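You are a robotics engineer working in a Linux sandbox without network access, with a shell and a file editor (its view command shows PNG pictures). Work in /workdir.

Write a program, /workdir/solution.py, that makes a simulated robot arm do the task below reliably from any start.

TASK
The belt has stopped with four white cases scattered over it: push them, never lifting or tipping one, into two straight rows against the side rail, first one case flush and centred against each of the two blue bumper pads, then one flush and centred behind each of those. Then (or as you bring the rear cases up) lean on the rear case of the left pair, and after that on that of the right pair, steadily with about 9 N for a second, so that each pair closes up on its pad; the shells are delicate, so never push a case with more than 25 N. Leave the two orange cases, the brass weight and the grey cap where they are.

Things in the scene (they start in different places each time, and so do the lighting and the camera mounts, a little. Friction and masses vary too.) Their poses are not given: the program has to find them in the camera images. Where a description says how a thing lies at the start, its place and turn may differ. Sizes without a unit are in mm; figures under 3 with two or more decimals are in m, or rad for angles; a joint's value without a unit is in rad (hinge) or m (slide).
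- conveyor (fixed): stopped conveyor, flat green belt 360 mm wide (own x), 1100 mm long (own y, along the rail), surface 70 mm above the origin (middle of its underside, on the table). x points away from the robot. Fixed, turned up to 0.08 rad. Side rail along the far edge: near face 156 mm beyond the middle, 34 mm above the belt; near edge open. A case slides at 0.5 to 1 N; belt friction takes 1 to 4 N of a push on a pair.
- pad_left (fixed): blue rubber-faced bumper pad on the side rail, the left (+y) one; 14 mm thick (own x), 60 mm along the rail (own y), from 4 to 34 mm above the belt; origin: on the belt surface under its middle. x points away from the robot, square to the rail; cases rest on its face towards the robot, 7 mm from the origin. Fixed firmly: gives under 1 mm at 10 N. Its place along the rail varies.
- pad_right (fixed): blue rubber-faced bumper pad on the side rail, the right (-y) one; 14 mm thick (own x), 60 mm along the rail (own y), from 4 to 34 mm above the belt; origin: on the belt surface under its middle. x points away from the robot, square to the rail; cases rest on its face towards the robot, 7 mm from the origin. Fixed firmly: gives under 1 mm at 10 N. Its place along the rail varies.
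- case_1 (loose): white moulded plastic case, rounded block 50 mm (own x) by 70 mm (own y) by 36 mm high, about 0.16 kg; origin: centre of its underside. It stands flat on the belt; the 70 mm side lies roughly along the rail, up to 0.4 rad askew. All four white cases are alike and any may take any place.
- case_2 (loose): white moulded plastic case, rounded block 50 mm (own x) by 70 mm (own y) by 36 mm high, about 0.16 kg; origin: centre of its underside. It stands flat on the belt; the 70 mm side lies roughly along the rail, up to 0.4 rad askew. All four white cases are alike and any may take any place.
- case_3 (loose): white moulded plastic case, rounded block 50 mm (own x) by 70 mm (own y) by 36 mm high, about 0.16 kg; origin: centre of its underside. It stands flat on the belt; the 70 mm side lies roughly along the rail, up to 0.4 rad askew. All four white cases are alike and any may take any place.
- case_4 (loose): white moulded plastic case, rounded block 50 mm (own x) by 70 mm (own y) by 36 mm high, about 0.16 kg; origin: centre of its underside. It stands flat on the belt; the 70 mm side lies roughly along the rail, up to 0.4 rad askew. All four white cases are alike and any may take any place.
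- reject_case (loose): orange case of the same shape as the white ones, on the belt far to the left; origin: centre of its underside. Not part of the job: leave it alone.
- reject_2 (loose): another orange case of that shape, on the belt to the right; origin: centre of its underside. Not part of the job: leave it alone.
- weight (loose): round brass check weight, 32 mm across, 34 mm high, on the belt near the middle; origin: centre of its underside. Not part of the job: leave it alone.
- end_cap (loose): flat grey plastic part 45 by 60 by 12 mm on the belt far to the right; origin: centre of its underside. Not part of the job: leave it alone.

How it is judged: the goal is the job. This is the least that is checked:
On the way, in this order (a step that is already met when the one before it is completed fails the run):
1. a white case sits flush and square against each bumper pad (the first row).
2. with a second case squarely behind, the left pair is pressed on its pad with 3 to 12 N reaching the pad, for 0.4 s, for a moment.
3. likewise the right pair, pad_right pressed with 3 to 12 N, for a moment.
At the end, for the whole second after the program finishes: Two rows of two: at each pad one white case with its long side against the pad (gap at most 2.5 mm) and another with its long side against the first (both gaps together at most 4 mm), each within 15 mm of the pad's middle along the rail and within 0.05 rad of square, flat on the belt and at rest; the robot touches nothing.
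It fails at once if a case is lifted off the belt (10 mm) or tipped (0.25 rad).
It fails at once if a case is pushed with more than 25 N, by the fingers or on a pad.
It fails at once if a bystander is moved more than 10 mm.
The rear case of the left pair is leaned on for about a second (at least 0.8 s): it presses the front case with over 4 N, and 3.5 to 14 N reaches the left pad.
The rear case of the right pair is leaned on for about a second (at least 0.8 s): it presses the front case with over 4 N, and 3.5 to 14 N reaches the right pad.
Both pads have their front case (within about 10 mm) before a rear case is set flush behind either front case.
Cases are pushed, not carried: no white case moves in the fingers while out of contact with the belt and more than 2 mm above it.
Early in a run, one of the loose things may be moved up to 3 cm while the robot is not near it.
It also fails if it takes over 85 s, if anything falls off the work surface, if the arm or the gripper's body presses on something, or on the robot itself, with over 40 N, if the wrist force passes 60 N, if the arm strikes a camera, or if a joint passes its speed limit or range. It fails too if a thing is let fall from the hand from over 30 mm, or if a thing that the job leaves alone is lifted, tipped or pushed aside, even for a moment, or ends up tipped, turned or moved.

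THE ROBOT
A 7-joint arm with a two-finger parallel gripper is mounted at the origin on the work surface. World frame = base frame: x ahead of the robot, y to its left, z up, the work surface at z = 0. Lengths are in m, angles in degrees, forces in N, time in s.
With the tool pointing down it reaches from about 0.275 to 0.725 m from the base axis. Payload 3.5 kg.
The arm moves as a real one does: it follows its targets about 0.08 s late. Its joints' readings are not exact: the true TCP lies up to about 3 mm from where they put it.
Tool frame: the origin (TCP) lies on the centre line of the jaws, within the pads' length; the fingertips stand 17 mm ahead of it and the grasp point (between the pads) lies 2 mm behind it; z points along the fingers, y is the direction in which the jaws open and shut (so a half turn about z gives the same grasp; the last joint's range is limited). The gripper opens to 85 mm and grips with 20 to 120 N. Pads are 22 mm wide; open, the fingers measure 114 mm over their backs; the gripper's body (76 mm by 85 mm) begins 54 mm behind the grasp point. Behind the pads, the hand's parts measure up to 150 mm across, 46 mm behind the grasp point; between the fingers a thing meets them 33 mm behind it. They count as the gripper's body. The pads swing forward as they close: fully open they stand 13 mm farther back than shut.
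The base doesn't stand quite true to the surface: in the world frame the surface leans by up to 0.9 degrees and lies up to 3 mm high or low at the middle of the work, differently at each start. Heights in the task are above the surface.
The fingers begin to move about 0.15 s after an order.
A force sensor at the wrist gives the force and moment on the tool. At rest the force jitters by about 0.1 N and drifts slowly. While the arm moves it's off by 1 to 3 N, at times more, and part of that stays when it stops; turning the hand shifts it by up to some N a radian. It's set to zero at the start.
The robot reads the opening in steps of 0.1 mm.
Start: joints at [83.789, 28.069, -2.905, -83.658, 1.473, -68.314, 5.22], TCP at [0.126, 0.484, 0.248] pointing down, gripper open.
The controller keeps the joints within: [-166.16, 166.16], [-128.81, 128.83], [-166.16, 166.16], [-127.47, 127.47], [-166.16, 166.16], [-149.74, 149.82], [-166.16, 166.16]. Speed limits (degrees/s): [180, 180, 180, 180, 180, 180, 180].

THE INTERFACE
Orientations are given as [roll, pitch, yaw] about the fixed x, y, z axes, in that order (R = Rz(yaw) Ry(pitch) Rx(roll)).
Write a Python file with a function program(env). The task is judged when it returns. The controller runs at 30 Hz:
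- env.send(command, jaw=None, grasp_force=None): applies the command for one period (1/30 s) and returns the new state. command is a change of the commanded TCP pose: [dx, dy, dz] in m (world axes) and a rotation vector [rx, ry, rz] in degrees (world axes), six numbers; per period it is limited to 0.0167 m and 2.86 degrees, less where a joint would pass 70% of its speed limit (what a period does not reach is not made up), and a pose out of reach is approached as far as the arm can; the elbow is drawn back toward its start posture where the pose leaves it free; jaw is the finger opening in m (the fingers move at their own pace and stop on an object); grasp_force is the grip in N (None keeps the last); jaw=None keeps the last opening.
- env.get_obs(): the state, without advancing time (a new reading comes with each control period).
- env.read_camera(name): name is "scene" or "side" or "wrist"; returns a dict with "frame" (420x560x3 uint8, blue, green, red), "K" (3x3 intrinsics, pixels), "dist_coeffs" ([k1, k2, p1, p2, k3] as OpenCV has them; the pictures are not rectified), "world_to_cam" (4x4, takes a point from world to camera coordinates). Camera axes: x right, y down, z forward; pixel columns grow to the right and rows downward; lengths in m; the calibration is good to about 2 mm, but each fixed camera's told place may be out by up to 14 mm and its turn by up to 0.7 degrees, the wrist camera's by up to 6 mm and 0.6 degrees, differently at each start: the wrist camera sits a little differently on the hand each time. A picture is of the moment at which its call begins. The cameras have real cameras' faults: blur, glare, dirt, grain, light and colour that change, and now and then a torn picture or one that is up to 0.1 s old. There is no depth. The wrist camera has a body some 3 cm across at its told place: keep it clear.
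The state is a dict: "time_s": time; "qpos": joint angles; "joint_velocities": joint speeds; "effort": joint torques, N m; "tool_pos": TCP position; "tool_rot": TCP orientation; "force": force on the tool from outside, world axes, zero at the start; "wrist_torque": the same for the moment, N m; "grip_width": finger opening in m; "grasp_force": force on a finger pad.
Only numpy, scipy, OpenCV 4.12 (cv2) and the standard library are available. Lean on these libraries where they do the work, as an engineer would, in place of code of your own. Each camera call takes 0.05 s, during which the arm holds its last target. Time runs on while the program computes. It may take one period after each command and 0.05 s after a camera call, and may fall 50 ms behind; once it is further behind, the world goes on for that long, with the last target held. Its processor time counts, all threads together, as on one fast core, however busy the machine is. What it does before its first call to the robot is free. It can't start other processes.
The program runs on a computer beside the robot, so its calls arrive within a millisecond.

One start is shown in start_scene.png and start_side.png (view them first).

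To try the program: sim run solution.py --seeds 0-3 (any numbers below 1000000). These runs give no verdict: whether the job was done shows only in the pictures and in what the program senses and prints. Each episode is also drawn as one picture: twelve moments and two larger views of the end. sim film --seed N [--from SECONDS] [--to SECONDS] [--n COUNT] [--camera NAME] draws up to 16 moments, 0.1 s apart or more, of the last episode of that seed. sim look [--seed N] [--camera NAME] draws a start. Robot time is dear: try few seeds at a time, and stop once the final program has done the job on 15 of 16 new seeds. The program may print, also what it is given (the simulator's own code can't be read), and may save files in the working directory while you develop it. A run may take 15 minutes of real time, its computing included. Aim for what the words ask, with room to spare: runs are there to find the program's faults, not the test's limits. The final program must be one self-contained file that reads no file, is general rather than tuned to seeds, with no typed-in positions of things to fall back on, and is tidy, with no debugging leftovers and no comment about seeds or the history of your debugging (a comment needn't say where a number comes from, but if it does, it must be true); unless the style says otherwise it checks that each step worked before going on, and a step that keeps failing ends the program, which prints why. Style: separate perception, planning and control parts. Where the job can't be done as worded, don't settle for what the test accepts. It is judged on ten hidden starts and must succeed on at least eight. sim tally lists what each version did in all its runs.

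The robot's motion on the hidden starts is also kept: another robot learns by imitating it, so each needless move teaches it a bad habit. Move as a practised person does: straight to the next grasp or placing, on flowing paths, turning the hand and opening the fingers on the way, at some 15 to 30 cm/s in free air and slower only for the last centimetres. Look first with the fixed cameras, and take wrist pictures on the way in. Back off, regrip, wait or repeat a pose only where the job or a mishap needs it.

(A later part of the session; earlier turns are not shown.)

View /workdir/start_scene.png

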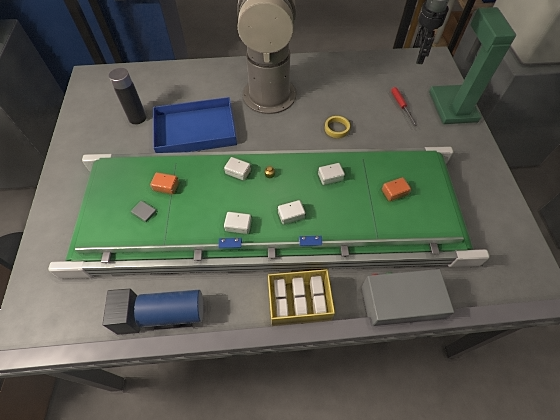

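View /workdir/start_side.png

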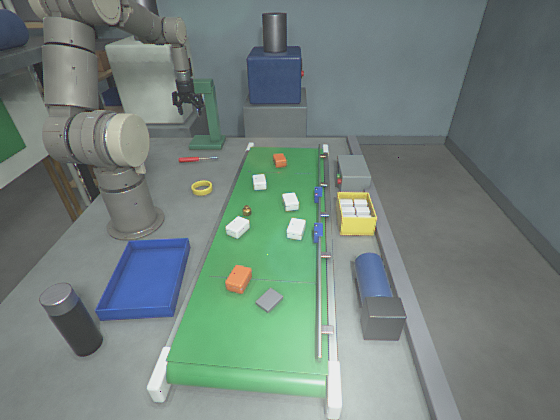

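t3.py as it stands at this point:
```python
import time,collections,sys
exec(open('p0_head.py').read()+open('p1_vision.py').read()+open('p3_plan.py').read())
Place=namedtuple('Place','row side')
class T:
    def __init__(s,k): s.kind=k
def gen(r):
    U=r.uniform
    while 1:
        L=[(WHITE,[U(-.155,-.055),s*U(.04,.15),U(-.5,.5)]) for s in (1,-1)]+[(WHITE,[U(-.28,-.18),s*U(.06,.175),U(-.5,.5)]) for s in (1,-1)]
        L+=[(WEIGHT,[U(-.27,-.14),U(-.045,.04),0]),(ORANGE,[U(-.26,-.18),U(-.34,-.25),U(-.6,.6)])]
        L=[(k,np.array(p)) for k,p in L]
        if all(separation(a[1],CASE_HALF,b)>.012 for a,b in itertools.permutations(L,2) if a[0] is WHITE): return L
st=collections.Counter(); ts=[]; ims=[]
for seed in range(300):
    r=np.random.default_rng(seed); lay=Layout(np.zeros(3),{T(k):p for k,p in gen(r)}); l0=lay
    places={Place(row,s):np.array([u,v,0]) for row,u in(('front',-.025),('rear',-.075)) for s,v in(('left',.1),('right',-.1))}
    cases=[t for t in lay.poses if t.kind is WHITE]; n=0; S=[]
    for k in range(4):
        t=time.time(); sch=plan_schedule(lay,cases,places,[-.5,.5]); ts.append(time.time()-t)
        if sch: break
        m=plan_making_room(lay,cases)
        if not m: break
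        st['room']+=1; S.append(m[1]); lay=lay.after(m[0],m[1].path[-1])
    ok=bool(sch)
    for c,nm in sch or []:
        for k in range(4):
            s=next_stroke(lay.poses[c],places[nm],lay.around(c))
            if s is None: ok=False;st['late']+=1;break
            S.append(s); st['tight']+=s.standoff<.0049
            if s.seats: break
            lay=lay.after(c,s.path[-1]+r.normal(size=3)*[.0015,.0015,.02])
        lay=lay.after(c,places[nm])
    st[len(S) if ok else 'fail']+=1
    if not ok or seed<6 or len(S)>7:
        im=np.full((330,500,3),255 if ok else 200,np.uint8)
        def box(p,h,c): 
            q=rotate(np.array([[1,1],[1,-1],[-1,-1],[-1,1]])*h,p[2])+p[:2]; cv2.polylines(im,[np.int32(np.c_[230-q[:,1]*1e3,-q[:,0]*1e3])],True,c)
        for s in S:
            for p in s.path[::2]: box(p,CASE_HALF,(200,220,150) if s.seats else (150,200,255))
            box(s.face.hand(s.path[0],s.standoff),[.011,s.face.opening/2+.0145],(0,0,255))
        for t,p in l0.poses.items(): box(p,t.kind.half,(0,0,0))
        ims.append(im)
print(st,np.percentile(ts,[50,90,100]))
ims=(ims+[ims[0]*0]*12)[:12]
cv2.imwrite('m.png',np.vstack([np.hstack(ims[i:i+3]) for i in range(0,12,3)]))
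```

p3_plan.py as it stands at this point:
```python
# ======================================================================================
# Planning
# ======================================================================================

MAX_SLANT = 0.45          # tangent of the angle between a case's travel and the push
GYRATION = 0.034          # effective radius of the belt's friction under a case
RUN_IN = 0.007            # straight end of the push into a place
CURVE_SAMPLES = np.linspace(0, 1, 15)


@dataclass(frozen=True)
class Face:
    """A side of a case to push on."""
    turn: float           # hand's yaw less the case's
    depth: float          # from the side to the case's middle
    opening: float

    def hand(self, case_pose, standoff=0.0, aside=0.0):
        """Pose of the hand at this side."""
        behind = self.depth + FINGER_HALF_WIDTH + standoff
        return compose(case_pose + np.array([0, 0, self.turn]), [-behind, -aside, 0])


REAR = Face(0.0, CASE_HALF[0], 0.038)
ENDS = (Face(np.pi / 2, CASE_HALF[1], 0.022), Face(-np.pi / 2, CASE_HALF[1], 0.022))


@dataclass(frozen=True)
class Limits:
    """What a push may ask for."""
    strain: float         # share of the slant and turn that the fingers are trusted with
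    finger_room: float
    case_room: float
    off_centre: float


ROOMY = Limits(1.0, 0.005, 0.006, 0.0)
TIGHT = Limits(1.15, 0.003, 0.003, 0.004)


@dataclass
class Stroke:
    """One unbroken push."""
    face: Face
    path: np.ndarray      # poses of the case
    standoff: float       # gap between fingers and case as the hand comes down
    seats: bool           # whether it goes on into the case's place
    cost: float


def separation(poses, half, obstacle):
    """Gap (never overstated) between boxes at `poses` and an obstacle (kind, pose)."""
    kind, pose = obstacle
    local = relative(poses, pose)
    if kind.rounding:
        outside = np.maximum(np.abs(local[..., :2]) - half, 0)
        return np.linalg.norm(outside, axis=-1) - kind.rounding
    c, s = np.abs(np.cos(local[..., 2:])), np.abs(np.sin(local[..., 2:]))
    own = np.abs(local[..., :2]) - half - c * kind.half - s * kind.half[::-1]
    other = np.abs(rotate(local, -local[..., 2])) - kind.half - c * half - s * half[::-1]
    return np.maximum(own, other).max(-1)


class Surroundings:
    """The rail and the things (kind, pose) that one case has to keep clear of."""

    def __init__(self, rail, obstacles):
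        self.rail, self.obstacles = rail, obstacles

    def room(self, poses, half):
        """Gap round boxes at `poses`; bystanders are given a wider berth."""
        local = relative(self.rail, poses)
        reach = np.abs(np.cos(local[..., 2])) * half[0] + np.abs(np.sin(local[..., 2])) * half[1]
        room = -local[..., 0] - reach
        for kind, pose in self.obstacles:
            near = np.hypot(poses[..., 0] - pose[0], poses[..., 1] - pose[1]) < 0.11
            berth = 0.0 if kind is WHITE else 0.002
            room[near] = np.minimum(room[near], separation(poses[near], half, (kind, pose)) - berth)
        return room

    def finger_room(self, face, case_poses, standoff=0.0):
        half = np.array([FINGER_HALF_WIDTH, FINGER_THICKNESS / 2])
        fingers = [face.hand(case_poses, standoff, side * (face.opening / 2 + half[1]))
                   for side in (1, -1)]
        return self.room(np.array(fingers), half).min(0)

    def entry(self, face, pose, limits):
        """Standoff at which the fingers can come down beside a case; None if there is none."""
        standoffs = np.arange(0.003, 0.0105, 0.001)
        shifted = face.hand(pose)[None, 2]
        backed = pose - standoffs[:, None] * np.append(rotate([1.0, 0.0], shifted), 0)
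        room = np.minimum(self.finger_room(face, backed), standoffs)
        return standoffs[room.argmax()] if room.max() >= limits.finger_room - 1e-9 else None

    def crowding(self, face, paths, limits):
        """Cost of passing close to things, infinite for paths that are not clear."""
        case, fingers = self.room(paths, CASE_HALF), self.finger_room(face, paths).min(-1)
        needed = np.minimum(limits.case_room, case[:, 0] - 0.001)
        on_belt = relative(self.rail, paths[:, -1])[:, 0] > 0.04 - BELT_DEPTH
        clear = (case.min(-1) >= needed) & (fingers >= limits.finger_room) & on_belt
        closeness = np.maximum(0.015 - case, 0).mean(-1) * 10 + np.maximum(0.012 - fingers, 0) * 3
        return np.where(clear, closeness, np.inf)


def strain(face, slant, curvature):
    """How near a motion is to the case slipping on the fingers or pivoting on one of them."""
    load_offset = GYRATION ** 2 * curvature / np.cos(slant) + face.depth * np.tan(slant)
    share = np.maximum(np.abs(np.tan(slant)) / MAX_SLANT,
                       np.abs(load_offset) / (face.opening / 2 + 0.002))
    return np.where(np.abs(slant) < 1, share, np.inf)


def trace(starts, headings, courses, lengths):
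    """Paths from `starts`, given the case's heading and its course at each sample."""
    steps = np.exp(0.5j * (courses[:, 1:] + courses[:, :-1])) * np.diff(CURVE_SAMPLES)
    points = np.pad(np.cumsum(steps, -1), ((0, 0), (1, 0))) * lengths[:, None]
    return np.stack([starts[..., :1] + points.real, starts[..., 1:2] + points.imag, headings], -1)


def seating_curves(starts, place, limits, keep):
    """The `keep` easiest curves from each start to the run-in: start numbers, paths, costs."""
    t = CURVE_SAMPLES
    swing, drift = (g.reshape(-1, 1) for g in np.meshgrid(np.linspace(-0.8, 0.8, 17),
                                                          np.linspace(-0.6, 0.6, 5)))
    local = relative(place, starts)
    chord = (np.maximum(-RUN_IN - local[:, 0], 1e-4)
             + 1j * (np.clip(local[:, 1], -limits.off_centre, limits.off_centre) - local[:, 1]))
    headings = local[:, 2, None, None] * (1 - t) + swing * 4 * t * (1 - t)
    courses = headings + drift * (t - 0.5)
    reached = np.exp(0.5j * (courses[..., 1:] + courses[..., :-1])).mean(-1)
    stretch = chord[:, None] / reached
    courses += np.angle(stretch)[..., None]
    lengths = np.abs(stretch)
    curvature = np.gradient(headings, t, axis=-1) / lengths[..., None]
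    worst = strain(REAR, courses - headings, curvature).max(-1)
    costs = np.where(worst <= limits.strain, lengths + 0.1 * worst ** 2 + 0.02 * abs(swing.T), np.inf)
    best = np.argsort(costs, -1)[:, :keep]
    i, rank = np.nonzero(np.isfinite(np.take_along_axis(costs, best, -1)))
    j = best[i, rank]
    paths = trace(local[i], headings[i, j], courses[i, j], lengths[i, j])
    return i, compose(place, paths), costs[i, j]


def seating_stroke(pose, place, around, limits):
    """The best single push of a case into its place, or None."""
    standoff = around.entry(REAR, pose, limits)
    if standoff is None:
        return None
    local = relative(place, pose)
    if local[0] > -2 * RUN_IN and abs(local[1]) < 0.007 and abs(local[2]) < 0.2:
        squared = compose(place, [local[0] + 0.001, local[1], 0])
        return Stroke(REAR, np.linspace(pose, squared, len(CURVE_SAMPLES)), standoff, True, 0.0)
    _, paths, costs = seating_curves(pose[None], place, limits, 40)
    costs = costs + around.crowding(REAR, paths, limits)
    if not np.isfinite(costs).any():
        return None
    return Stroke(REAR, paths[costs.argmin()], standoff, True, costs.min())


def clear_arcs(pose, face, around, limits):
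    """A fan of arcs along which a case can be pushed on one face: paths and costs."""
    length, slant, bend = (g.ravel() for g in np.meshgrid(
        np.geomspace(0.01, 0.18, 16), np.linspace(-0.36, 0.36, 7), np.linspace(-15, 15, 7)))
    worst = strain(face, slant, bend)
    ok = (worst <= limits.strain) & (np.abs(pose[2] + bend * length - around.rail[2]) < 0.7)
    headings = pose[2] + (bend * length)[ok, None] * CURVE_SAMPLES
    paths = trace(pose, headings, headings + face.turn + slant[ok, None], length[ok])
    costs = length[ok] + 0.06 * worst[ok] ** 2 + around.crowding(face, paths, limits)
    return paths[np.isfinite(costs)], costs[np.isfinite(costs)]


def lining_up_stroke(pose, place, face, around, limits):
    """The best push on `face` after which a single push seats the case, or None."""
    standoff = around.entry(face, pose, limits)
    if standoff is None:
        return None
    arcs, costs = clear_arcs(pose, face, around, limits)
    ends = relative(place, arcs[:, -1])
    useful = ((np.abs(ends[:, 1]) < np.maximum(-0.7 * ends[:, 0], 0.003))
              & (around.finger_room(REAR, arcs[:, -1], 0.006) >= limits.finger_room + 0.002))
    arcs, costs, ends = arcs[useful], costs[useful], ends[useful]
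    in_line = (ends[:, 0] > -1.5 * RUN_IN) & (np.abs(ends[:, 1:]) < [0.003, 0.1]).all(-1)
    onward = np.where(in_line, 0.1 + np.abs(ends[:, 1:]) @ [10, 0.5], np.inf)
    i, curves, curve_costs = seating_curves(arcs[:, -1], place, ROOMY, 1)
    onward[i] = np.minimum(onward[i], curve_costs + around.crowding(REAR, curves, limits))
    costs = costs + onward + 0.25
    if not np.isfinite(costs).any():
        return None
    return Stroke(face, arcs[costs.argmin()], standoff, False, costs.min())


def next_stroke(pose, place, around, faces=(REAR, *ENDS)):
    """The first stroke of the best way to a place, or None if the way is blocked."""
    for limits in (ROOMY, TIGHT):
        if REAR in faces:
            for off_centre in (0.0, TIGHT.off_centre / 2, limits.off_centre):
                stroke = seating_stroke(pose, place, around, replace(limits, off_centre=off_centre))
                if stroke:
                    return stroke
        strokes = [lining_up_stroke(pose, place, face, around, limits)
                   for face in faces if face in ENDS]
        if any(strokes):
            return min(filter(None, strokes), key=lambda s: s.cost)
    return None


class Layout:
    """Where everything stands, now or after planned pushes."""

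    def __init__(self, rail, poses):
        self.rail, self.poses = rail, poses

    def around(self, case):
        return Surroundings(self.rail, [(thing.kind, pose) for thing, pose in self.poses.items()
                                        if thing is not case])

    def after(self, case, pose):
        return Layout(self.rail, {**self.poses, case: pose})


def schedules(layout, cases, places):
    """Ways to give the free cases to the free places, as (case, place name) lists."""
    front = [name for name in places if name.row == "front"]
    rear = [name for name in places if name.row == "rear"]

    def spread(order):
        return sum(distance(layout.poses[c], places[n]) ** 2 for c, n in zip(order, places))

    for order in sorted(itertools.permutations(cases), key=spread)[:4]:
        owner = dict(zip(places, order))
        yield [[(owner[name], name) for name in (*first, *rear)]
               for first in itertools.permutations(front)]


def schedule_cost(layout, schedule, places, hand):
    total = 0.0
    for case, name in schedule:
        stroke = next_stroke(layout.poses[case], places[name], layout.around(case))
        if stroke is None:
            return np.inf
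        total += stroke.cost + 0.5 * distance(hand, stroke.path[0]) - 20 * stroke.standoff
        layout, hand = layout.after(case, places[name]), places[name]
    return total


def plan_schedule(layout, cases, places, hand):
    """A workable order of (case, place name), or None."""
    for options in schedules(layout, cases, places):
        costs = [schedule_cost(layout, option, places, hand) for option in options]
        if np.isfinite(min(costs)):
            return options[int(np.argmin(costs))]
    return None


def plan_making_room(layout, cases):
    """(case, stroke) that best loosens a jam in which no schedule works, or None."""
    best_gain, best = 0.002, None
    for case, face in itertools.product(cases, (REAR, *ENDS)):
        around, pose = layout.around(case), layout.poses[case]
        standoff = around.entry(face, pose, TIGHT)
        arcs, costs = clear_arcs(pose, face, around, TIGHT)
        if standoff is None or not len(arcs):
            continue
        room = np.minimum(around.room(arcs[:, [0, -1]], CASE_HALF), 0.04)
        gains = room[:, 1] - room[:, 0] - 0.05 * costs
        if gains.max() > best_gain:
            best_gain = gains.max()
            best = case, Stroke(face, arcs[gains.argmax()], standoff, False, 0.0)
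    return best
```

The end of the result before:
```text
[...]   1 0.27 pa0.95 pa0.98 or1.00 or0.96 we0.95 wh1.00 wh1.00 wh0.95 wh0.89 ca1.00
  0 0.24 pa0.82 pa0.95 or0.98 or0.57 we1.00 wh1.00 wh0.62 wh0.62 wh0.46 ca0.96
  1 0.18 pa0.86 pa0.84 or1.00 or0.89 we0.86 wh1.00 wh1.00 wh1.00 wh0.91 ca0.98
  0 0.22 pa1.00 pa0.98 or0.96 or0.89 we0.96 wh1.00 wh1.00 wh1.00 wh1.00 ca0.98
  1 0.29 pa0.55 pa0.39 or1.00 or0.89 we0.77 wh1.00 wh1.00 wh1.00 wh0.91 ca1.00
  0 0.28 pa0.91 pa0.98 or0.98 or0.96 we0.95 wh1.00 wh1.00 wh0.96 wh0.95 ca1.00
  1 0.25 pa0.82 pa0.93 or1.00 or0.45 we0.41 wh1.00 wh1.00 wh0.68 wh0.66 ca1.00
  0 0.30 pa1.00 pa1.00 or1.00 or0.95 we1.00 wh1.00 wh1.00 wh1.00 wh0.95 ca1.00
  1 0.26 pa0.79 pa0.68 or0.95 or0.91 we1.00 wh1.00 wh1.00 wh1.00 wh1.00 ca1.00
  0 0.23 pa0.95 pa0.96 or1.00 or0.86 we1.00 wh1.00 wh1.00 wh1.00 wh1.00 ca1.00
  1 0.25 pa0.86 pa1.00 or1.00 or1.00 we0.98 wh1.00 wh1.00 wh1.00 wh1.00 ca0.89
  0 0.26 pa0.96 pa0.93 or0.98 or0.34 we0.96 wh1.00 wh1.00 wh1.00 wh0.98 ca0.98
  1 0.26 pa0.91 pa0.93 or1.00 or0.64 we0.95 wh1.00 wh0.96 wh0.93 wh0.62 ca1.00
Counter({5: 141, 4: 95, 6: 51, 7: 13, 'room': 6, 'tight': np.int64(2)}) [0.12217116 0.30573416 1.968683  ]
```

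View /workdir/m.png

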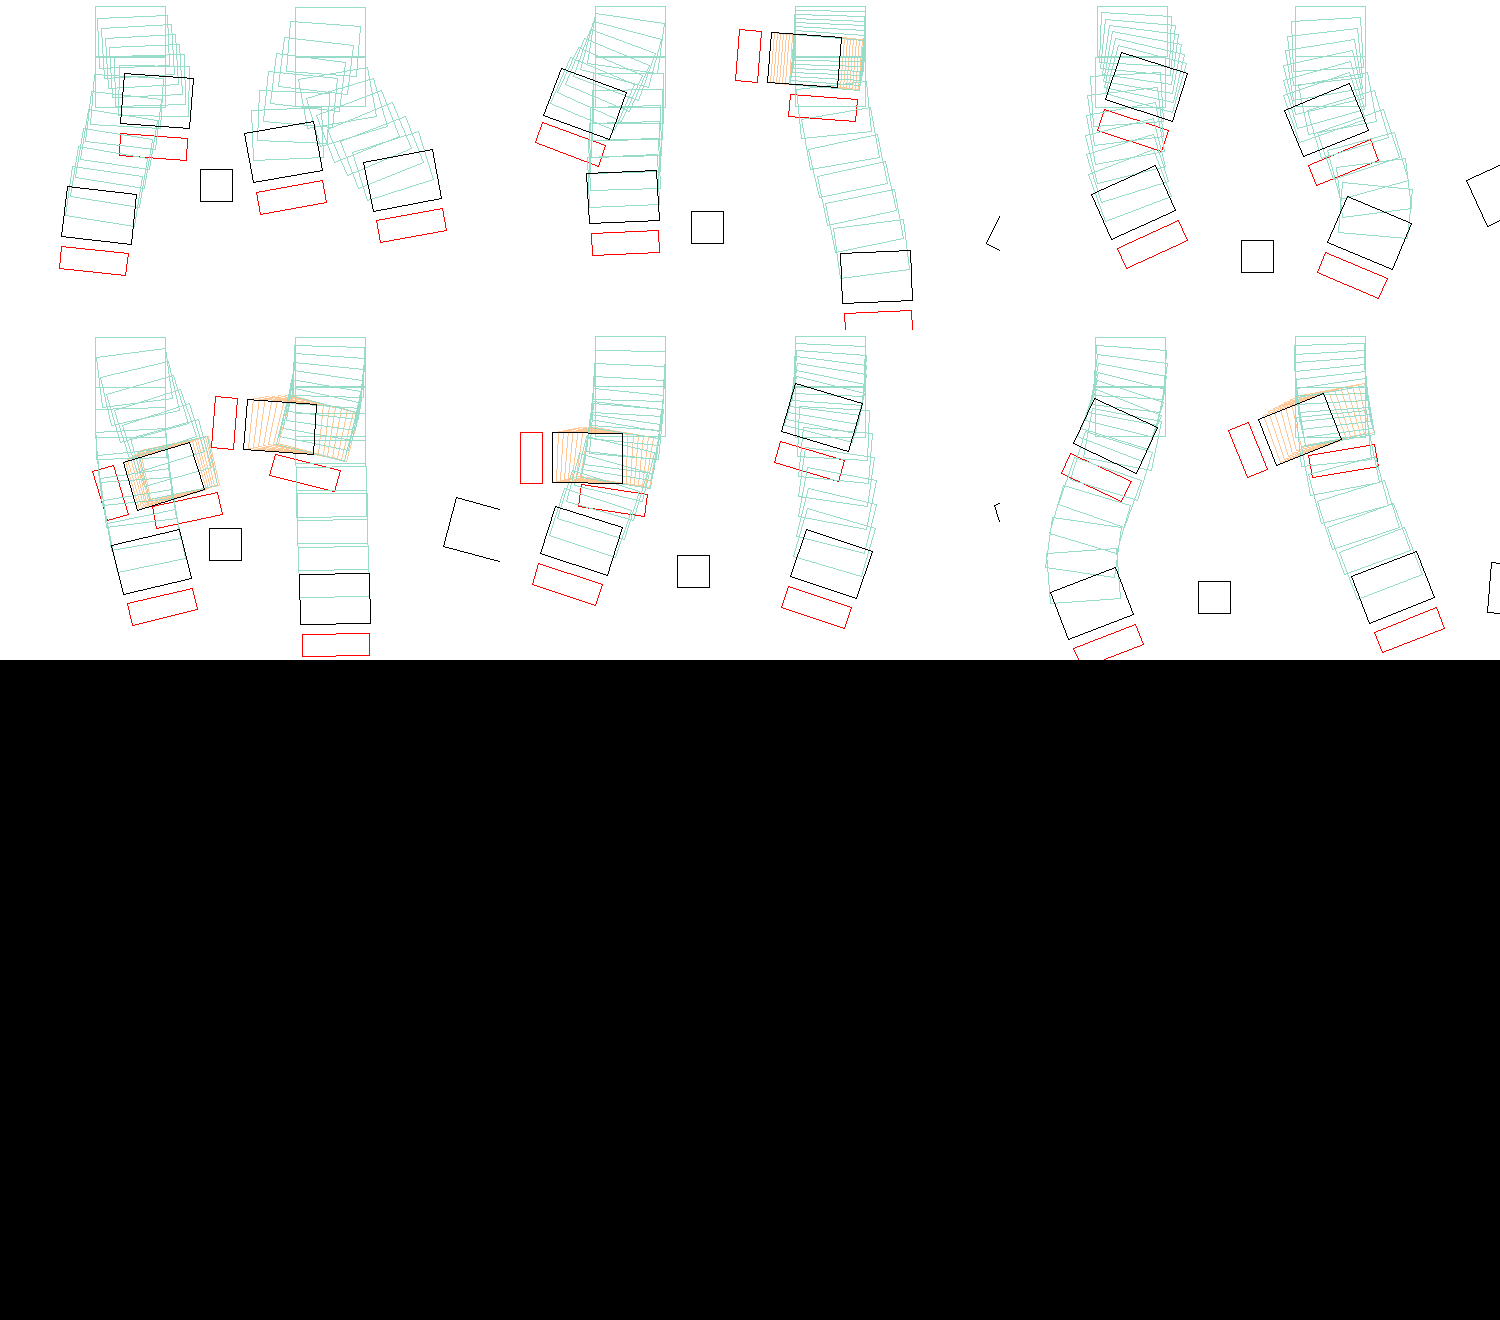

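```bash
cd /workdir; cat > p2_world.py <<'E'
Place = namedtuple("Place", "row side")
PLACES = [Place(row, side) for row in ("front", "rear") for side in ("left", "right")]
FIXED_CAMERAS = {"scene": 0.001, "side": 0.002}       # scatter of a clean sighting


@dataclass(eq=False)
class Spot:
    """One resting place of a thing, as the cameras saw it."""
    far: dict = field(default_factory=dict)           # fixed camera's name -> sighting
    glimpses: list = field(default_factory=list)      # poses from wrist pictures
    near: np.ndarray = None                           # the last glimpse that was borne out


@dataclass(eq=False)
class Thing:
    kind: Kind
    spot: Spot
    pose: np.ndarray = None


def merge_views(scene, side):
    """Things from the two fixed cameras' findings, whose frames differ by a shift."""
    gaps = [a.pose[:2] - b.pose[:2] for kind, a in scene for other, b in side
            if kind is other and distance(a.pose, b.pose) < 0.055]
    shift = np.median(gaps, axis=0) if gaps else np.zeros(2)
    things = [Thing(kind, Spot({"scene": seen}), seen.pose) for kind, seen in scene]
    for kind, seen in side:
        twins = [t for t in things[:len(scene)]
                 if t.kind is kind and distance(t.pose, seen.pose[:2] + shift) < 0.04]
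        if twins:
            twins[0].spot.far.setdefault("side", seen)
        else:
            things.append(Thing(kind, Spot({"side": seen}), seen.pose))
    things.sort(key=lambda t: -sum(seen.support ** 2 for seen in t.spot.far.values()))
    counts = {PAD: 2, WHITE: 4, WEIGHT: 1, ORANGE: 2, CAP: 1}
    kept = {kind: [t for t in things if t.kind is kind][:count] for kind, count in counts.items()}
    for kind in (PAD, WHITE, WEIGHT, ORANGE):
        if len(kept[kind]) < counts[kind]:
            raise Failure(f"found {len(kept[kind])} of {counts[kind]}: {kind.name}")
    return sum(kept.values(), [])


class World:
    """Best estimate of the belt. Wrist pictures tie the fixed cameras to the arm's frame."""

    def __init__(self, things):
        self.things = things
        self.cases = [t for t in things if t.kind is WHITE]
        left, right = sorted((t for t in things if t.kind is PAD), key=lambda t: -t.pose[1])
        self.pads = {"left": left, "right": right}
        self.spots = {t.spot: t.kind for t in things}
        self.middle = np.mean([t.pose[:2] for t in self.cases], axis=0)
        self.warp = np.zeros(10)
        self.floors = [BELT_HEIGHT]
        self.seated = {}
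        self._reconcile()

    @property
    def floor(self):
        return np.clip(np.median(self.floors[-5:]), BELT_HEIGHT - 0.006, BELT_HEIGHT + 0.008)

    @property
    def rail(self):
        return rail_frame(self.pads["left"].pose, self.pads["right"].pose)

    def layout(self):
        return Layout(self.rail, {t: t.pose for t in self.things if t.kind is not PAD})

    def place(self, name):
        """Pose of a case that sits in the named place."""
        pad = np.append(self.pads[name.side].pose[:2], self.rail[2])
        pose = compose(pad, [-PAD_HALF[0] - CASE_HALF[0], 0, 0])
        if name.row == "front":
            return pose
        front = self.seated.get(Place("front", name.side))
        ahead, aside, _ = relative(pose, front.pose if front else pose)
        return compose(pose, [ahead - 2 * CASE_HALF[0], aside / 2, 0])

    def _warp_basis(self, camera, pose):
        """Change of a sighted pose with each fixed camera's shift, turn and two scales."""
        x, y = pose[:2] - self.middle
        own = np.array([[1, 0, -y, x, 0], [0, 1, x, 0, y], [0, 0, 1, 0, 0]])
        return np.hstack([own * (name == camera) for name in FIXED_CAMERAS])

    def _correction(self, camera, pose):
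        return self._warp_basis(camera, pose) @ self.warp

    def _readings(self, spot, kind):
        """(pose, warp basis, scatter) of the fixed cameras' sightings of a spot."""
        for camera, seen in spot.far.items():
            scatter = FIXED_CAMERAS[camera] * (1 + 30 * (1 - seen.support) ** 2)
            end_on = kind is PAD and camera == "side"
            yield seen.pose, self._warp_basis(camera, seen.pose), scatter * (4 if end_on else 1)

    def _reconcile(self):
        """Refit the fixed cameras' warps to all that was seen twice, then the things' poses."""
        rows, gaps = [np.zeros((2, 10))], [np.zeros(2)]
        for spot, kind in self.spots.items():
            readings = list(self._readings(spot, kind))
            if spot.near is not None:
                readings.append((spot.near, np.zeros((3, 10)), 0.0012 if kind is WHITE else 0.004))
            for (a, basis_a, s), (b, basis_b, t) in itertools.combinations(readings, 2):
                rows.append((basis_a - basis_b)[:2] / np.hypot(s, t))
                gaps.append((b - a)[:2] / np.hypot(s, t))
        rows, gaps = np.array(rows), np.array(gaps)
        prior = np.diag(np.array([0.012, 0.012, 0.007, 0.015, 0.01,
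                                  0.012, 0.015, 0.01, 0.02, 0.03]) ** -2.0)
        trust = np.ones(len(rows))
        for _ in range(8):
            self.warp = np.linalg.solve(np.einsum("n,nki,nkj->ij", trust, rows, rows) + prior,
                                        np.einsum("n,nki,nk->i", trust, rows, gaps))
            trust = 1 / (1 + ((rows @ self.warp - gaps) ** 2).sum(1) / 6)
        for thing in self.things:
            if thing.spot.near is not None:
                thing.pose = thing.spot.near
            elif thing.spot.far:
                poses, bases, scatters = map(np.array, zip(*self._readings(thing.spot, thing.kind)))
                poses = poses + bases @ self.warp
                thing.pose = np.append(np.average(poses[:, :2], 0, scatters ** -3.0),
                                       poses[scatters.argmin(), 2])

    def relocate(self, thing, pose):
        """The thing now rests at about `pose`."""
        thing.pose, thing.spot = pose, Spot()
        self.spots[thing.spot] = thing.kind
        self.seated = {name: case for name, case in self.seated.items() if case is not thing}

    def survey(self, camera, view, thing):
        """Check in a fixed camera's picture that a thing has stayed put; False if not seen."""
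        expected = thing.pose - self._correction(camera, thing.pose)
        seen = locate(view, thing.kind, expected, BELT_HEIGHT, 0.0)
        if seen.support < 0.8:
            elsewhere = locate(view, thing.kind, expected, BELT_HEIGHT, 0.036, (-0.25, 0, 0.25))
            if elsewhere.support > seen.support + 0.2:
                seen = elsewhere
        if seen.support < 0.7:
            return False
        before = thing.spot.far.get(camera)
        if before and before.support >= 0.7:
            moved = distance(seen.pose, before.pose) > 4 * FIXED_CAMERAS[camera]
        else:
            moved = distance(seen.pose, expected) > 0.008
        if moved:
            del self.spots[thing.spot]
            self.relocate(thing, seen.pose + self._correction(camera, seen.pose))
        if moved or not before or seen.support > before.support:
            thing.spot.far[camera] = seen
            self._reconcile()
        return True

    def inspect(self, view, hand):
        """Measure what a wrist picture shows; returns the things whose pose is borne out.

        A picture may be old or torn, so a glimpse counts only if something else agrees.
        """
        confirmed = []
        for thing in self.things:
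            in_view = (view.shows(view.project(np.append(thing.pose[:2], self.floor + 0.02)))
                       and relative(hand, thing.pose)[0] > 0)
            if thing.kind in (PAD, CAP) or not in_view:
                continue
            give = 0.004 if thing.kind is WHITE else 1e-5
            seen = locate(view, thing.kind, thing.pose, self.floor, floor_spread=give)
            if seen.support < 0.75:
                wide = locate(view, thing.kind, thing.pose, self.floor, 0.04, (-0.2, 0, 0.2), give)
                seen = max(seen, wide, key=lambda s: s.support)
            if seen.support < 0.6:
                continue
            if any(distance(seen.pose, p) < 0.003 for p in [thing.pose, *thing.spot.glimpses[-2:]]):
                thing.spot.near = seen.pose
                confirmed.append(thing)
                if thing.kind is WHITE:
                    self.floors.append(seen.floor)
            thing.spot.glimpses.append(seen.pose)
        self._reconcile()
        return confirmed

    def pushed_case(self, view, expected):
        """Pose of the case at the fingers, or None if the picture does not show it well."""
        seen = locate(view, WHITE, expected, self.floor, 0.012, (-0.15, 0, 0.15), 0.003)
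        return seen.pose if seen.support > 0.45 and seen.spread < 0.002 else None


E
cat > p4_ctrl.py <<'E'
# ======================================================================================
# Control
# ======================================================================================

PERIOD = 1 / 30
PICTURE_TIME = 0.05
TRAVEL_SPEED = 0.27
TURN_SPEED = 1.4
PUSH_SPEED = 0.12
PUSH_ACCELERATION = 0.3
CREEP_SPEED = 0.010
CREEP_DISTANCE = 0.004    # the push slows to a creep this far before the expected touch
PUSH_LEVEL = 0.013        # fingertips above the belt
HOVER_LEVEL = CASE_HEIGHT + 0.028
SLIDING_FORCE = 0.75
TOUCH_FORCE = 2.5
LEAN_FORCE = 9.0
LEAN_TIME = 1.1
JAM_FORCE = 9.0
MAX_MISHAPS = 6
TIME_LIMIT = 78.0


class Mishap(Exception):
    """A step went wrong in a way that another try may mend."""


def ease(share):
    share = min(max(share, 0.0), 1.0)
    return share ** 3 * (10 - 15 * share + 6 * share ** 2)


def ramp(share):
    """Like `ease`, with a steady middle part and so a lower top speed."""
    share = min(max(share, 0.0), 1.0)
    edge = min(share, 1 - share)
    covered = edge ** 2 / 0.32 if edge < 0.2 else (edge - 0.1) / 0.8
    return covered if share < 0.5 else 1 - covered


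Glide = namedtuple("Glide", "start duration change profile")


class Arm:
    """Moves the downward-pointing hand, (x, y, yaw, z), as a sum of overlapping glides."""

    def __init__(self, env):
        self.env = env
        self.state = env.get_obs()
        self.clock = 0.0
        self.glides = []
        self.opening = None
        self.goal = None                  # where the hand will be once the glides are over
        self._owed = np.zeros(4)
        self._late = 0.0

    @property
    def hand(self):
        return np.append(self.state["tool_pos"][:2], np.radians(self.state["tool_rot"][2]))

    def anchor(self):
        """Take the measured pose as the commanded one; the arm must be at rest."""
        self.goal = np.append(self.hand, self.state["tool_pos"][2])

    def glide(self, change, duration, delay=0.0, profile=ease):
        self.glides.append(Glide(self.clock + delay, duration, np.array(change, float), profile))
        self.goal = self.goal + change

    def glide_over(self, pose, least_time, delay=0.0):
        """Glide level to a planar pose; returns the time of arrival."""
        x, y, turn = pose - self.goal[:3]
        way = np.hypot(x, y)
        duration = max(least_time, way / TRAVEL_SPEED + min(3 * way ** 0.5, 0.5),
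                       1.25 * abs(turn) / TURN_SPEED)
        self.glide([x, y, 0, 0], duration, delay)
        self.glide([0, 0, turn, 0], duration, delay, ramp)
        return self.clock + delay + duration

    def glide_to_height(self, height, duration, delay=0.0):
        self.glide([0, 0, 0, height - self.goal[3]], duration, delay)

    def span(self, before_picture=False):
        """Time of motion that the next step covers; the steps round a picture share its hold."""
        return PERIOD + self._late + before_picture * PICTURE_TIME / 2

    def step(self, nudge=(0.0, 0.0, 0.0), before_picture=False):
        """One control period: the glides' progress plus a planar nudge."""
        then, self.clock, self._late = self.clock, self.clock + self.span(before_picture), 0.0
        self.goal = self.goal + np.append(nudge, 0)
        self._owed[:3] += nudge
        for start, duration, change, profile in self.glides:
            self._owed += change * (profile((self.clock - start) / duration)
                                    - profile((then - start) / duration))
        self.glides = [g for g in self.glides if g.start + g.duration > self.clock]
        x, y, turn, z = self._owed
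        sent = self._owed / max(1, np.linalg.norm([x, y, z]) / 0.0165, abs(turn) / 0.0495)
        self._owed -= sent
        self.state = self.env.send([*sent[[0, 1, 3]], 0, 0, np.degrees(sent[2])], jaw=self.opening)

    def run_until(self, time):
        while self.clock < time:
            self.step()

    def shoot(self, camera):
        self.state = self.env.get_obs()
        self._late = PICTURE_TIME / 2
        return self.env.read_camera(camera)

    def thrust(self):
        """Force with which the hand pushes ahead, the sensor's offset included."""
        return -rotate(self.state["force"], -self.hand[2])[0]


class Job:
    """Carries the strokes out and checks each."""

    def __init__(self, env):
        self.arm = Arm(env)
        self.world = None
        self.schedule = []
        self.wrist_shift = np.zeros(3)

    def run(self):
        self.look_first()
        mishaps = 0
        while len(self.world.seated) < len(PLACES):
            if self.arm.state["time_s"] > TIME_LIMIT:
                raise Failure("out of time")
            try:
                self.work(*self.decide())
            except Mishap as mishap:
                print(f"Trying again: {mishap}")
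                mishaps += 1
                if mishaps > MAX_MISHAPS:
                    raise Failure(f"too many mishaps, the last being: {mishap}") from None
            if len(self.world.seated) == len(PLACES):
                self.finish()
                self.survey()

    def finish(self):
        while self.arm.glides:
            self.arm.step()

    def look_first(self):
        arm = self.arm
        arm.anchor()
        arm.step()
        for tries_left in (2, 1, 0):
            views = [View(arm.shoot(camera)) for camera in FIXED_CAMERAS]
            try:
                self.world = World(merge_views(*map(find_everything, views)))
                break
            except Failure:
                if not tries_left:
                    raise
        self.wrist_shift = wrist_camera_shift([(View(arm.shoot("wrist")), arm.state)
                                               for _ in range(2)])
        arm.step()
        arm.anchor()

    def wrist_view(self):
        return View(self.arm.shoot("wrist"), self.wrist_shift)

    def survey(self):
        """Look with the fixed cameras, on the move, for anything that has been shifted."""
        unseen = [t for t in self.world.things if t.kind is not PAD]
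        for camera in FIXED_CAMERAS:
            if unseen:
                self.arm.step(before_picture=True)
                view = View(self.arm.shoot(camera))
                unseen = [t for t in unseen if not self.world.survey(camera, view, t)
                          and t.kind is not CAP and t not in self.world.seated.values()]

    def inspect(self):
        self.arm.step(before_picture=True)
        return self.world.inspect(self.wrist_view(), self.arm.hand)

    def stroke_for(self, case, name, faces=(REAR, *ENDS)):
        world = self.world
        return next_stroke(case.pose, world.place(name), world.layout().around(case), faces)

    def decide(self):
        """The next (case, place name, stroke); the name is None for a stroke that makes room."""
        world = self.world
        places = {name: world.place(name) for name in PLACES if name not in world.seated}
        free = [case for case in world.cases if case not in world.seated.values()]
        self.schedule = [(case, name) for case, name in self.schedule if name in places]
        stroke = len(self.schedule) == len(places) and self.stroke_for(*self.schedule[0])
        if stroke:
            return *self.schedule[0], stroke
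        self.schedule = plan_schedule(world.layout(), free, places, self.arm.hand) or []
        if self.schedule:
            return *self.schedule[0], self.stroke_for(*self.schedule[0])
        loosening = plan_making_room(world.layout(), free)
        if not loosening:
            raise Failure("there is no clear way to push the remaining cases")
        return loosening[0], None, loosening[1]

    def work(self, case, name, stroke):
        stroke = self.approach(case, name, stroke)
        try:
            self.push(case, stroke)
            if stroke.seats:
                self.seat(case, name)
        finally:
            self.withdraw()

    def height(self, level):
        return self.world.floor + level + tip_length(self.arm.opening)

    def refit(self, case, name, stroke):
        """The stroke planned afresh from what has been measured since."""
        if name is None:
            return replace(stroke, path=compose(case.pose, relative(stroke.path[0], stroke.path)))
        return self.stroke_for(case, name, (stroke.face,))

    def approach(self, case, name, stroke):
        """Fly to a stroke's start, measuring on the way; returns the stroke as it then stands."""
        arm, face = self.arm, stroke.face
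        arm.opening = face.opening
        high = arm.goal[3] > self.height(HOVER_LEVEL) + 0.02
        arrival = arm.glide_over(face.hand(case.pose, stroke.standoff), 0.6, 0.0 if high else 0.2)
        if high:
            sinking = 0.55 * (arrival - arm.clock)
            arm.glide_to_height(self.height(HOVER_LEVEL), sinking + 0.2,
                                arrival - arm.clock - sinking)
        arm.run_until(arrival - 0.9)
        self.survey()
        arm.run_until(arrival - 0.6)
        for _ in range(8):
            measured = case in self.inspect()
            stroke = self.refit(case, name, stroke)
            if stroke is None:
                raise Mishap("seen closer, the planned push is not clear")
            arrival = arm.glide_over(face.hand(case.pose, stroke.standoff),
                                     max(arrival - arm.clock, 0.15))
            if measured and arrival - arm.clock < 0.35:
                break
            arm.run_until(max(arrival - 0.35, arm.clock + 0.06))
        else:
            raise Mishap("the wrist camera does not find the case")
        arm.run_until(arrival - 0.22)
        arm.glide_to_height(self.height(PUSH_LEVEL), 0.55)
        low = arm.clock + 0.42
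        arm.run_until(low - 0.2)
        self.inspect()
        stroke = self.refit(case, name, stroke) or stroke
        arm.run_until(low)
        gap = -relative(face.hand(stroke.path[0]), arm.goal[:3])[0]
        arm.glide_over(face.hand(stroke.path[0], gap), 0.2)
        return replace(stroke, standoff=gap)

    def push(self, case, stroke):
        """Steer a case along a stroke, making up for any slip that the wrist camera shows."""
        arm, face, path = self.arm, stroke.face, stroke.path
        if stroke.seats:
            path = np.vstack([path, compose(path[-1], [stroke.run_in - CREEP_DISTANCE, 0, 0])])
        marks = np.append(0, np.cumsum(np.hypot(*np.diff(path[:, :2], axis=0).T) + 1e-6))
        bends = np.abs(np.gradient(path[:, 2], marks))
        end_speed = CREEP_SPEED if stroke.seats else 0.005

        def case_at(progress):
            return np.array([np.interp(progress, marks, column) for column in path.T])

        def hand_at(progress, aside):
            return face.hand(case_at(progress), max(-progress, 0), aside)

        progress, speed, aside, slip = -stroke.standoff, 0.0, 0.0, 0.0
        next_picture, unloaded = 0.02, arm.thrust()
        try:
            while progress < marks[-1]:
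                picture = next_picture < progress < marks[-1] - 0.006
                span, left = arm.span(picture), marks[-1] - progress
                speed = min(speed + PUSH_ACCELERATION * span, PUSH_SPEED, end_speed + 5 * left,
                            0.8 / (np.interp(progress + 0.005, marks, bends) + 1e-3) + 0.005)
                before = hand_at(progress, aside)
                progress += speed * span
                aside += np.clip(slip - aside, -0.2 * speed * span, 0.2 * speed * span)
                arm.step(hand_at(progress, aside) - before, picture)
                if arm.thrust() - unloaded > JAM_FORCE:
                    raise Mishap("the case met something on its way")
                if picture:
                    next_picture = progress + np.clip(left / 2, 0.02, 0.05)
                    offset = self.offset_on_fingers(face, slip)
                    if offset is not None:
                        slip = offset[1]
                        if abs(slip) > 0.014 or abs(offset[2]) > 0.25:
                            raise Mishap("the case slipped off the fingers")
        finally:
            self.world.relocate(case, case_at(progress))

    def offset_on_fingers(self, face, slip=0.0):
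        """The pushed case's pose against a central one, in the hand's axes; None if unseen."""
        view = self.wrist_view()
        central = compose(self.arm.hand, [face.depth + FINGER_HALF_WIDTH, 0, 0])
        seen = self.world.pushed_case(view, compose(central, [0, slip, -face.turn]))
        return None if seen is None else relative(central, seen + [0, 0, face.turn])

    def advance(self, step):
        self.arm.step(np.append(rotate([step, 0.0], self.arm.goal[2]), 0))

    def touch(self):
        """Creep on until the case stops; returns what the sensor would read without load."""
        readings = [self.arm.thrust()]
        for _ in range(int((CREEP_DISTANCE + 0.015) / (CREEP_SPEED * PERIOD))):
            self.advance(CREEP_SPEED * PERIOD)
            readings.append(self.arm.thrust())
            unloaded = np.percentile(readings, 35) - SLIDING_FORCE
            if readings[-1] - unloaded > TOUCH_FORCE:
                return unloaded
        raise Mishap("the case met nothing where its place should be")

    def seat(self, case, name):
        """Bring a case home by feel, check where it sits, and lean on it if it is a rear one."""
        unloaded = self.touch()
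        for _ in range(3):
            offset = self.offset_on_fingers(REAR)
            if offset is not None:
                break
        else:
            raise Mishap("the wrist camera does not show the seated case")
        case.pose = compose(self.arm.hand, [REAR.depth + FINGER_HALF_WIDTH, *offset[1:]])
        error = relative(self.world.place(name), case.pose)
        if np.any(np.abs(error) > [0.007 if name.row == "front" else 0.004, 0.009, 0.04]):
            raise Mishap(f"the {name.side} {name.row} case is off by {np.round(error, 3)}")
        if name.row == "rear":
            self.lean(unloaded)
        self.world.seated[name] = case

    def lean(self, unloaded):
        """Hold the leaning force steady for about a second."""
        held = 0.0
        for _ in range(int(5 / PERIOD)):
            shortfall = LEAN_FORCE - (self.arm.thrust() - unloaded)
            held = held + PERIOD if abs(shortfall) < 1.2 else 0.0
            if held >= LEAN_TIME:
                return
            self.advance(np.clip(0.0006 * shortfall, -CREEP_SPEED, CREEP_SPEED) * PERIOD)
        raise Mishap("the leaning force did not settle")

    def withdraw(self):
        """Ease off the case, then start rising; the next move blends into the rise."""
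        arm = self.arm
        arm.glide([*rotate([-0.005, 0.0], arm.goal[2]), 0, 0], 0.25)
        arm.run_until(arm.clock + 0.13)
        arm.glide_to_height(self.height(HOVER_LEVEL), 0.5)


def program(env):
    job = Job(env)
    try:
        job.run()
        print("Done: both pairs are closed up on their pads.")
    except Failure as failure:
        job.finish()
        print(f"Stopped: {failure}")
E
python3 - <<'E'
s=open('p3_plan.py').read()
s=s.replace("    cost: float\n","    cost: float\n    run_in: float = RUN_IN\n")
s=s.replace("standoff, True, 0.0)\n    _, paths","standoff, True, 0.0,\n                      max(-local[0] - 0.001, CREEP_DISTANCE))\n    _, paths")
open('p3_plan.py','w').write(s)
E
cat > dbg_tail.py <<'E'

import pickle, traceback
class Spy:
    def __init__(s,env): s.env=env; s.log=[]; s.shots=[]; s.phase=''; s.ev=[]
    def get_obs(s): return s.env.get_obs()
    def send(s,c,**k):
        o=s.env.send(c,**k); s.log.append((s.phase,np.array(c),o)); return o
    def read_camera(s,n):
        o=s.env.get_obs(); c=s.env.read_camera(n); s.shots.append(dict(c,name=n,obs=o,phase=s.phase)); return c
_program=program
_orig={n:getattr(Job,n) for n in ['look_first','decide','approach','push','touch','lean','withdraw','seat','offset_on_fingers']}
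_rel=World.relocate
def program(env):
    spy=Spy(env); keep={}
    mm=lambda v:np.round(np.array(v)*1000,1).tolist()
    def rel(self,t,p):
        if spy.phase not in('push','seat','touch'): print('  MOVED',t.kind.name,mm(p-t.pose),env.get_obs()['time_s'])
        _rel(self,t,p)
    World.relocate=rel
    def wrap(n):
        f=_orig[n]
        def g(self,*a):
            if n not in('offset_on_fingers','seat'): spy.phase=n
            if n=='push': keep['o']=[]; print('%.1f push face %.1f len %.0f gap %.1f floor %.1f'%(self.arm.state['time_s'],a[1].face.turn,1e3*distance(a[1].path[0],a[1].path[-1]),a[1].standoff*1e3,self.world.floor*1e3),end=' ')
            r=f(self,*a)
            if n=='look_first': keep['shift']=self.wrist_shift; print('shift',mm(self.wrist_shift),'t',self.arm.state['time_s'])
            if n=='offset_on_fingers': keep['o'].append(None if r is None else np.round(r*1e3).astype(int).tolist())
            if n=='push': print(keep['o'])
            if n=='seat': print('    seated',*a[1],mm(relative(self.world.place(a[1]),a[0].pose)),keep['o'][-1]); spy.ev.append((tuple(a[1]),len(spy.shots)-1,a[0].pose,self.world.pads[a[1].side].pose,self.world.rail,self.world.floor))
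            return r
        setattr(Job,n,g)
    for n in _orig: wrap(n)
    try: _program(spy)
    except Exception: print(traceback.format_exc())
    k=int(spy.shots[0]['frame'].sum())%100000
    print('log',k,'t',env.get_obs()['time_s'],'pics',len(spy.shots))
    pickle.dump(dict(log=spy.log,shots=spy.shots,ev=spy.ev,shift=keep.get('shift')),open('runs/%d.pkl'%k,'wb'))
E
cat > build.sh <<'E'
cat p0_head.py p1_vision.py p2_world.py p3_plan.py p4_ctrl.py > solution.py; cat solution.py dbg_tail.py > dbg.py
E
mkdir -p runs; sh build.sh; sim run dbg.py --seeds 2
```

```text
seed 2: ran (25.8 s, 0.32 s of it while the program computed)
  peaks (forces smoothed over 0.04 s; joint_speed as a share of its limit): {'wrist_N': 16.68, 'joint_speed': 0.45}
  printed:
    shift [0.7, 7.0, 0.3] t 0.5167
    3.9 push face 0.0 len 100 gap 9.8 floor 68.0 [[2, -2, -7], [2, -1, -5]]
        seated front right [-4.0, 4.4, -9.9] [2, 0, -8]
    7.0 push face 1.6 len 56 gap 11.0 floor 68.9 [[2, 2, -3], [2, 2, -3]]
    10.3 push face 0.0 len 21 gap 10.0 floor 68.3 []
        seated front left [-3.7, 0.7, -4.6] [1, -2, -3]
    13.0 push face 0.0 len 149 gap 9.3 floor 68.3 [[2, -2, -5], [2, -1, -6], [2, 1, -6]]
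        seated rear left [0.0, 5.1, -5.6] [2, 3, -4]
    19.5 push face 0.0 len 196 gap 9.9 floor 67.9 [[2, -2, 1], [2, -2, -1], [2, -3, -2], [2, -3, -4]]
        seated rear right [-1.6, 3.6, -1.6] [1, -3, -1]
    Done: both pairs are closed up on their pads.
    log 81981 t 24.4333 pics 45
seed 2 drawn, picture: /workdir/pics/film_11_2.png
1 run
```

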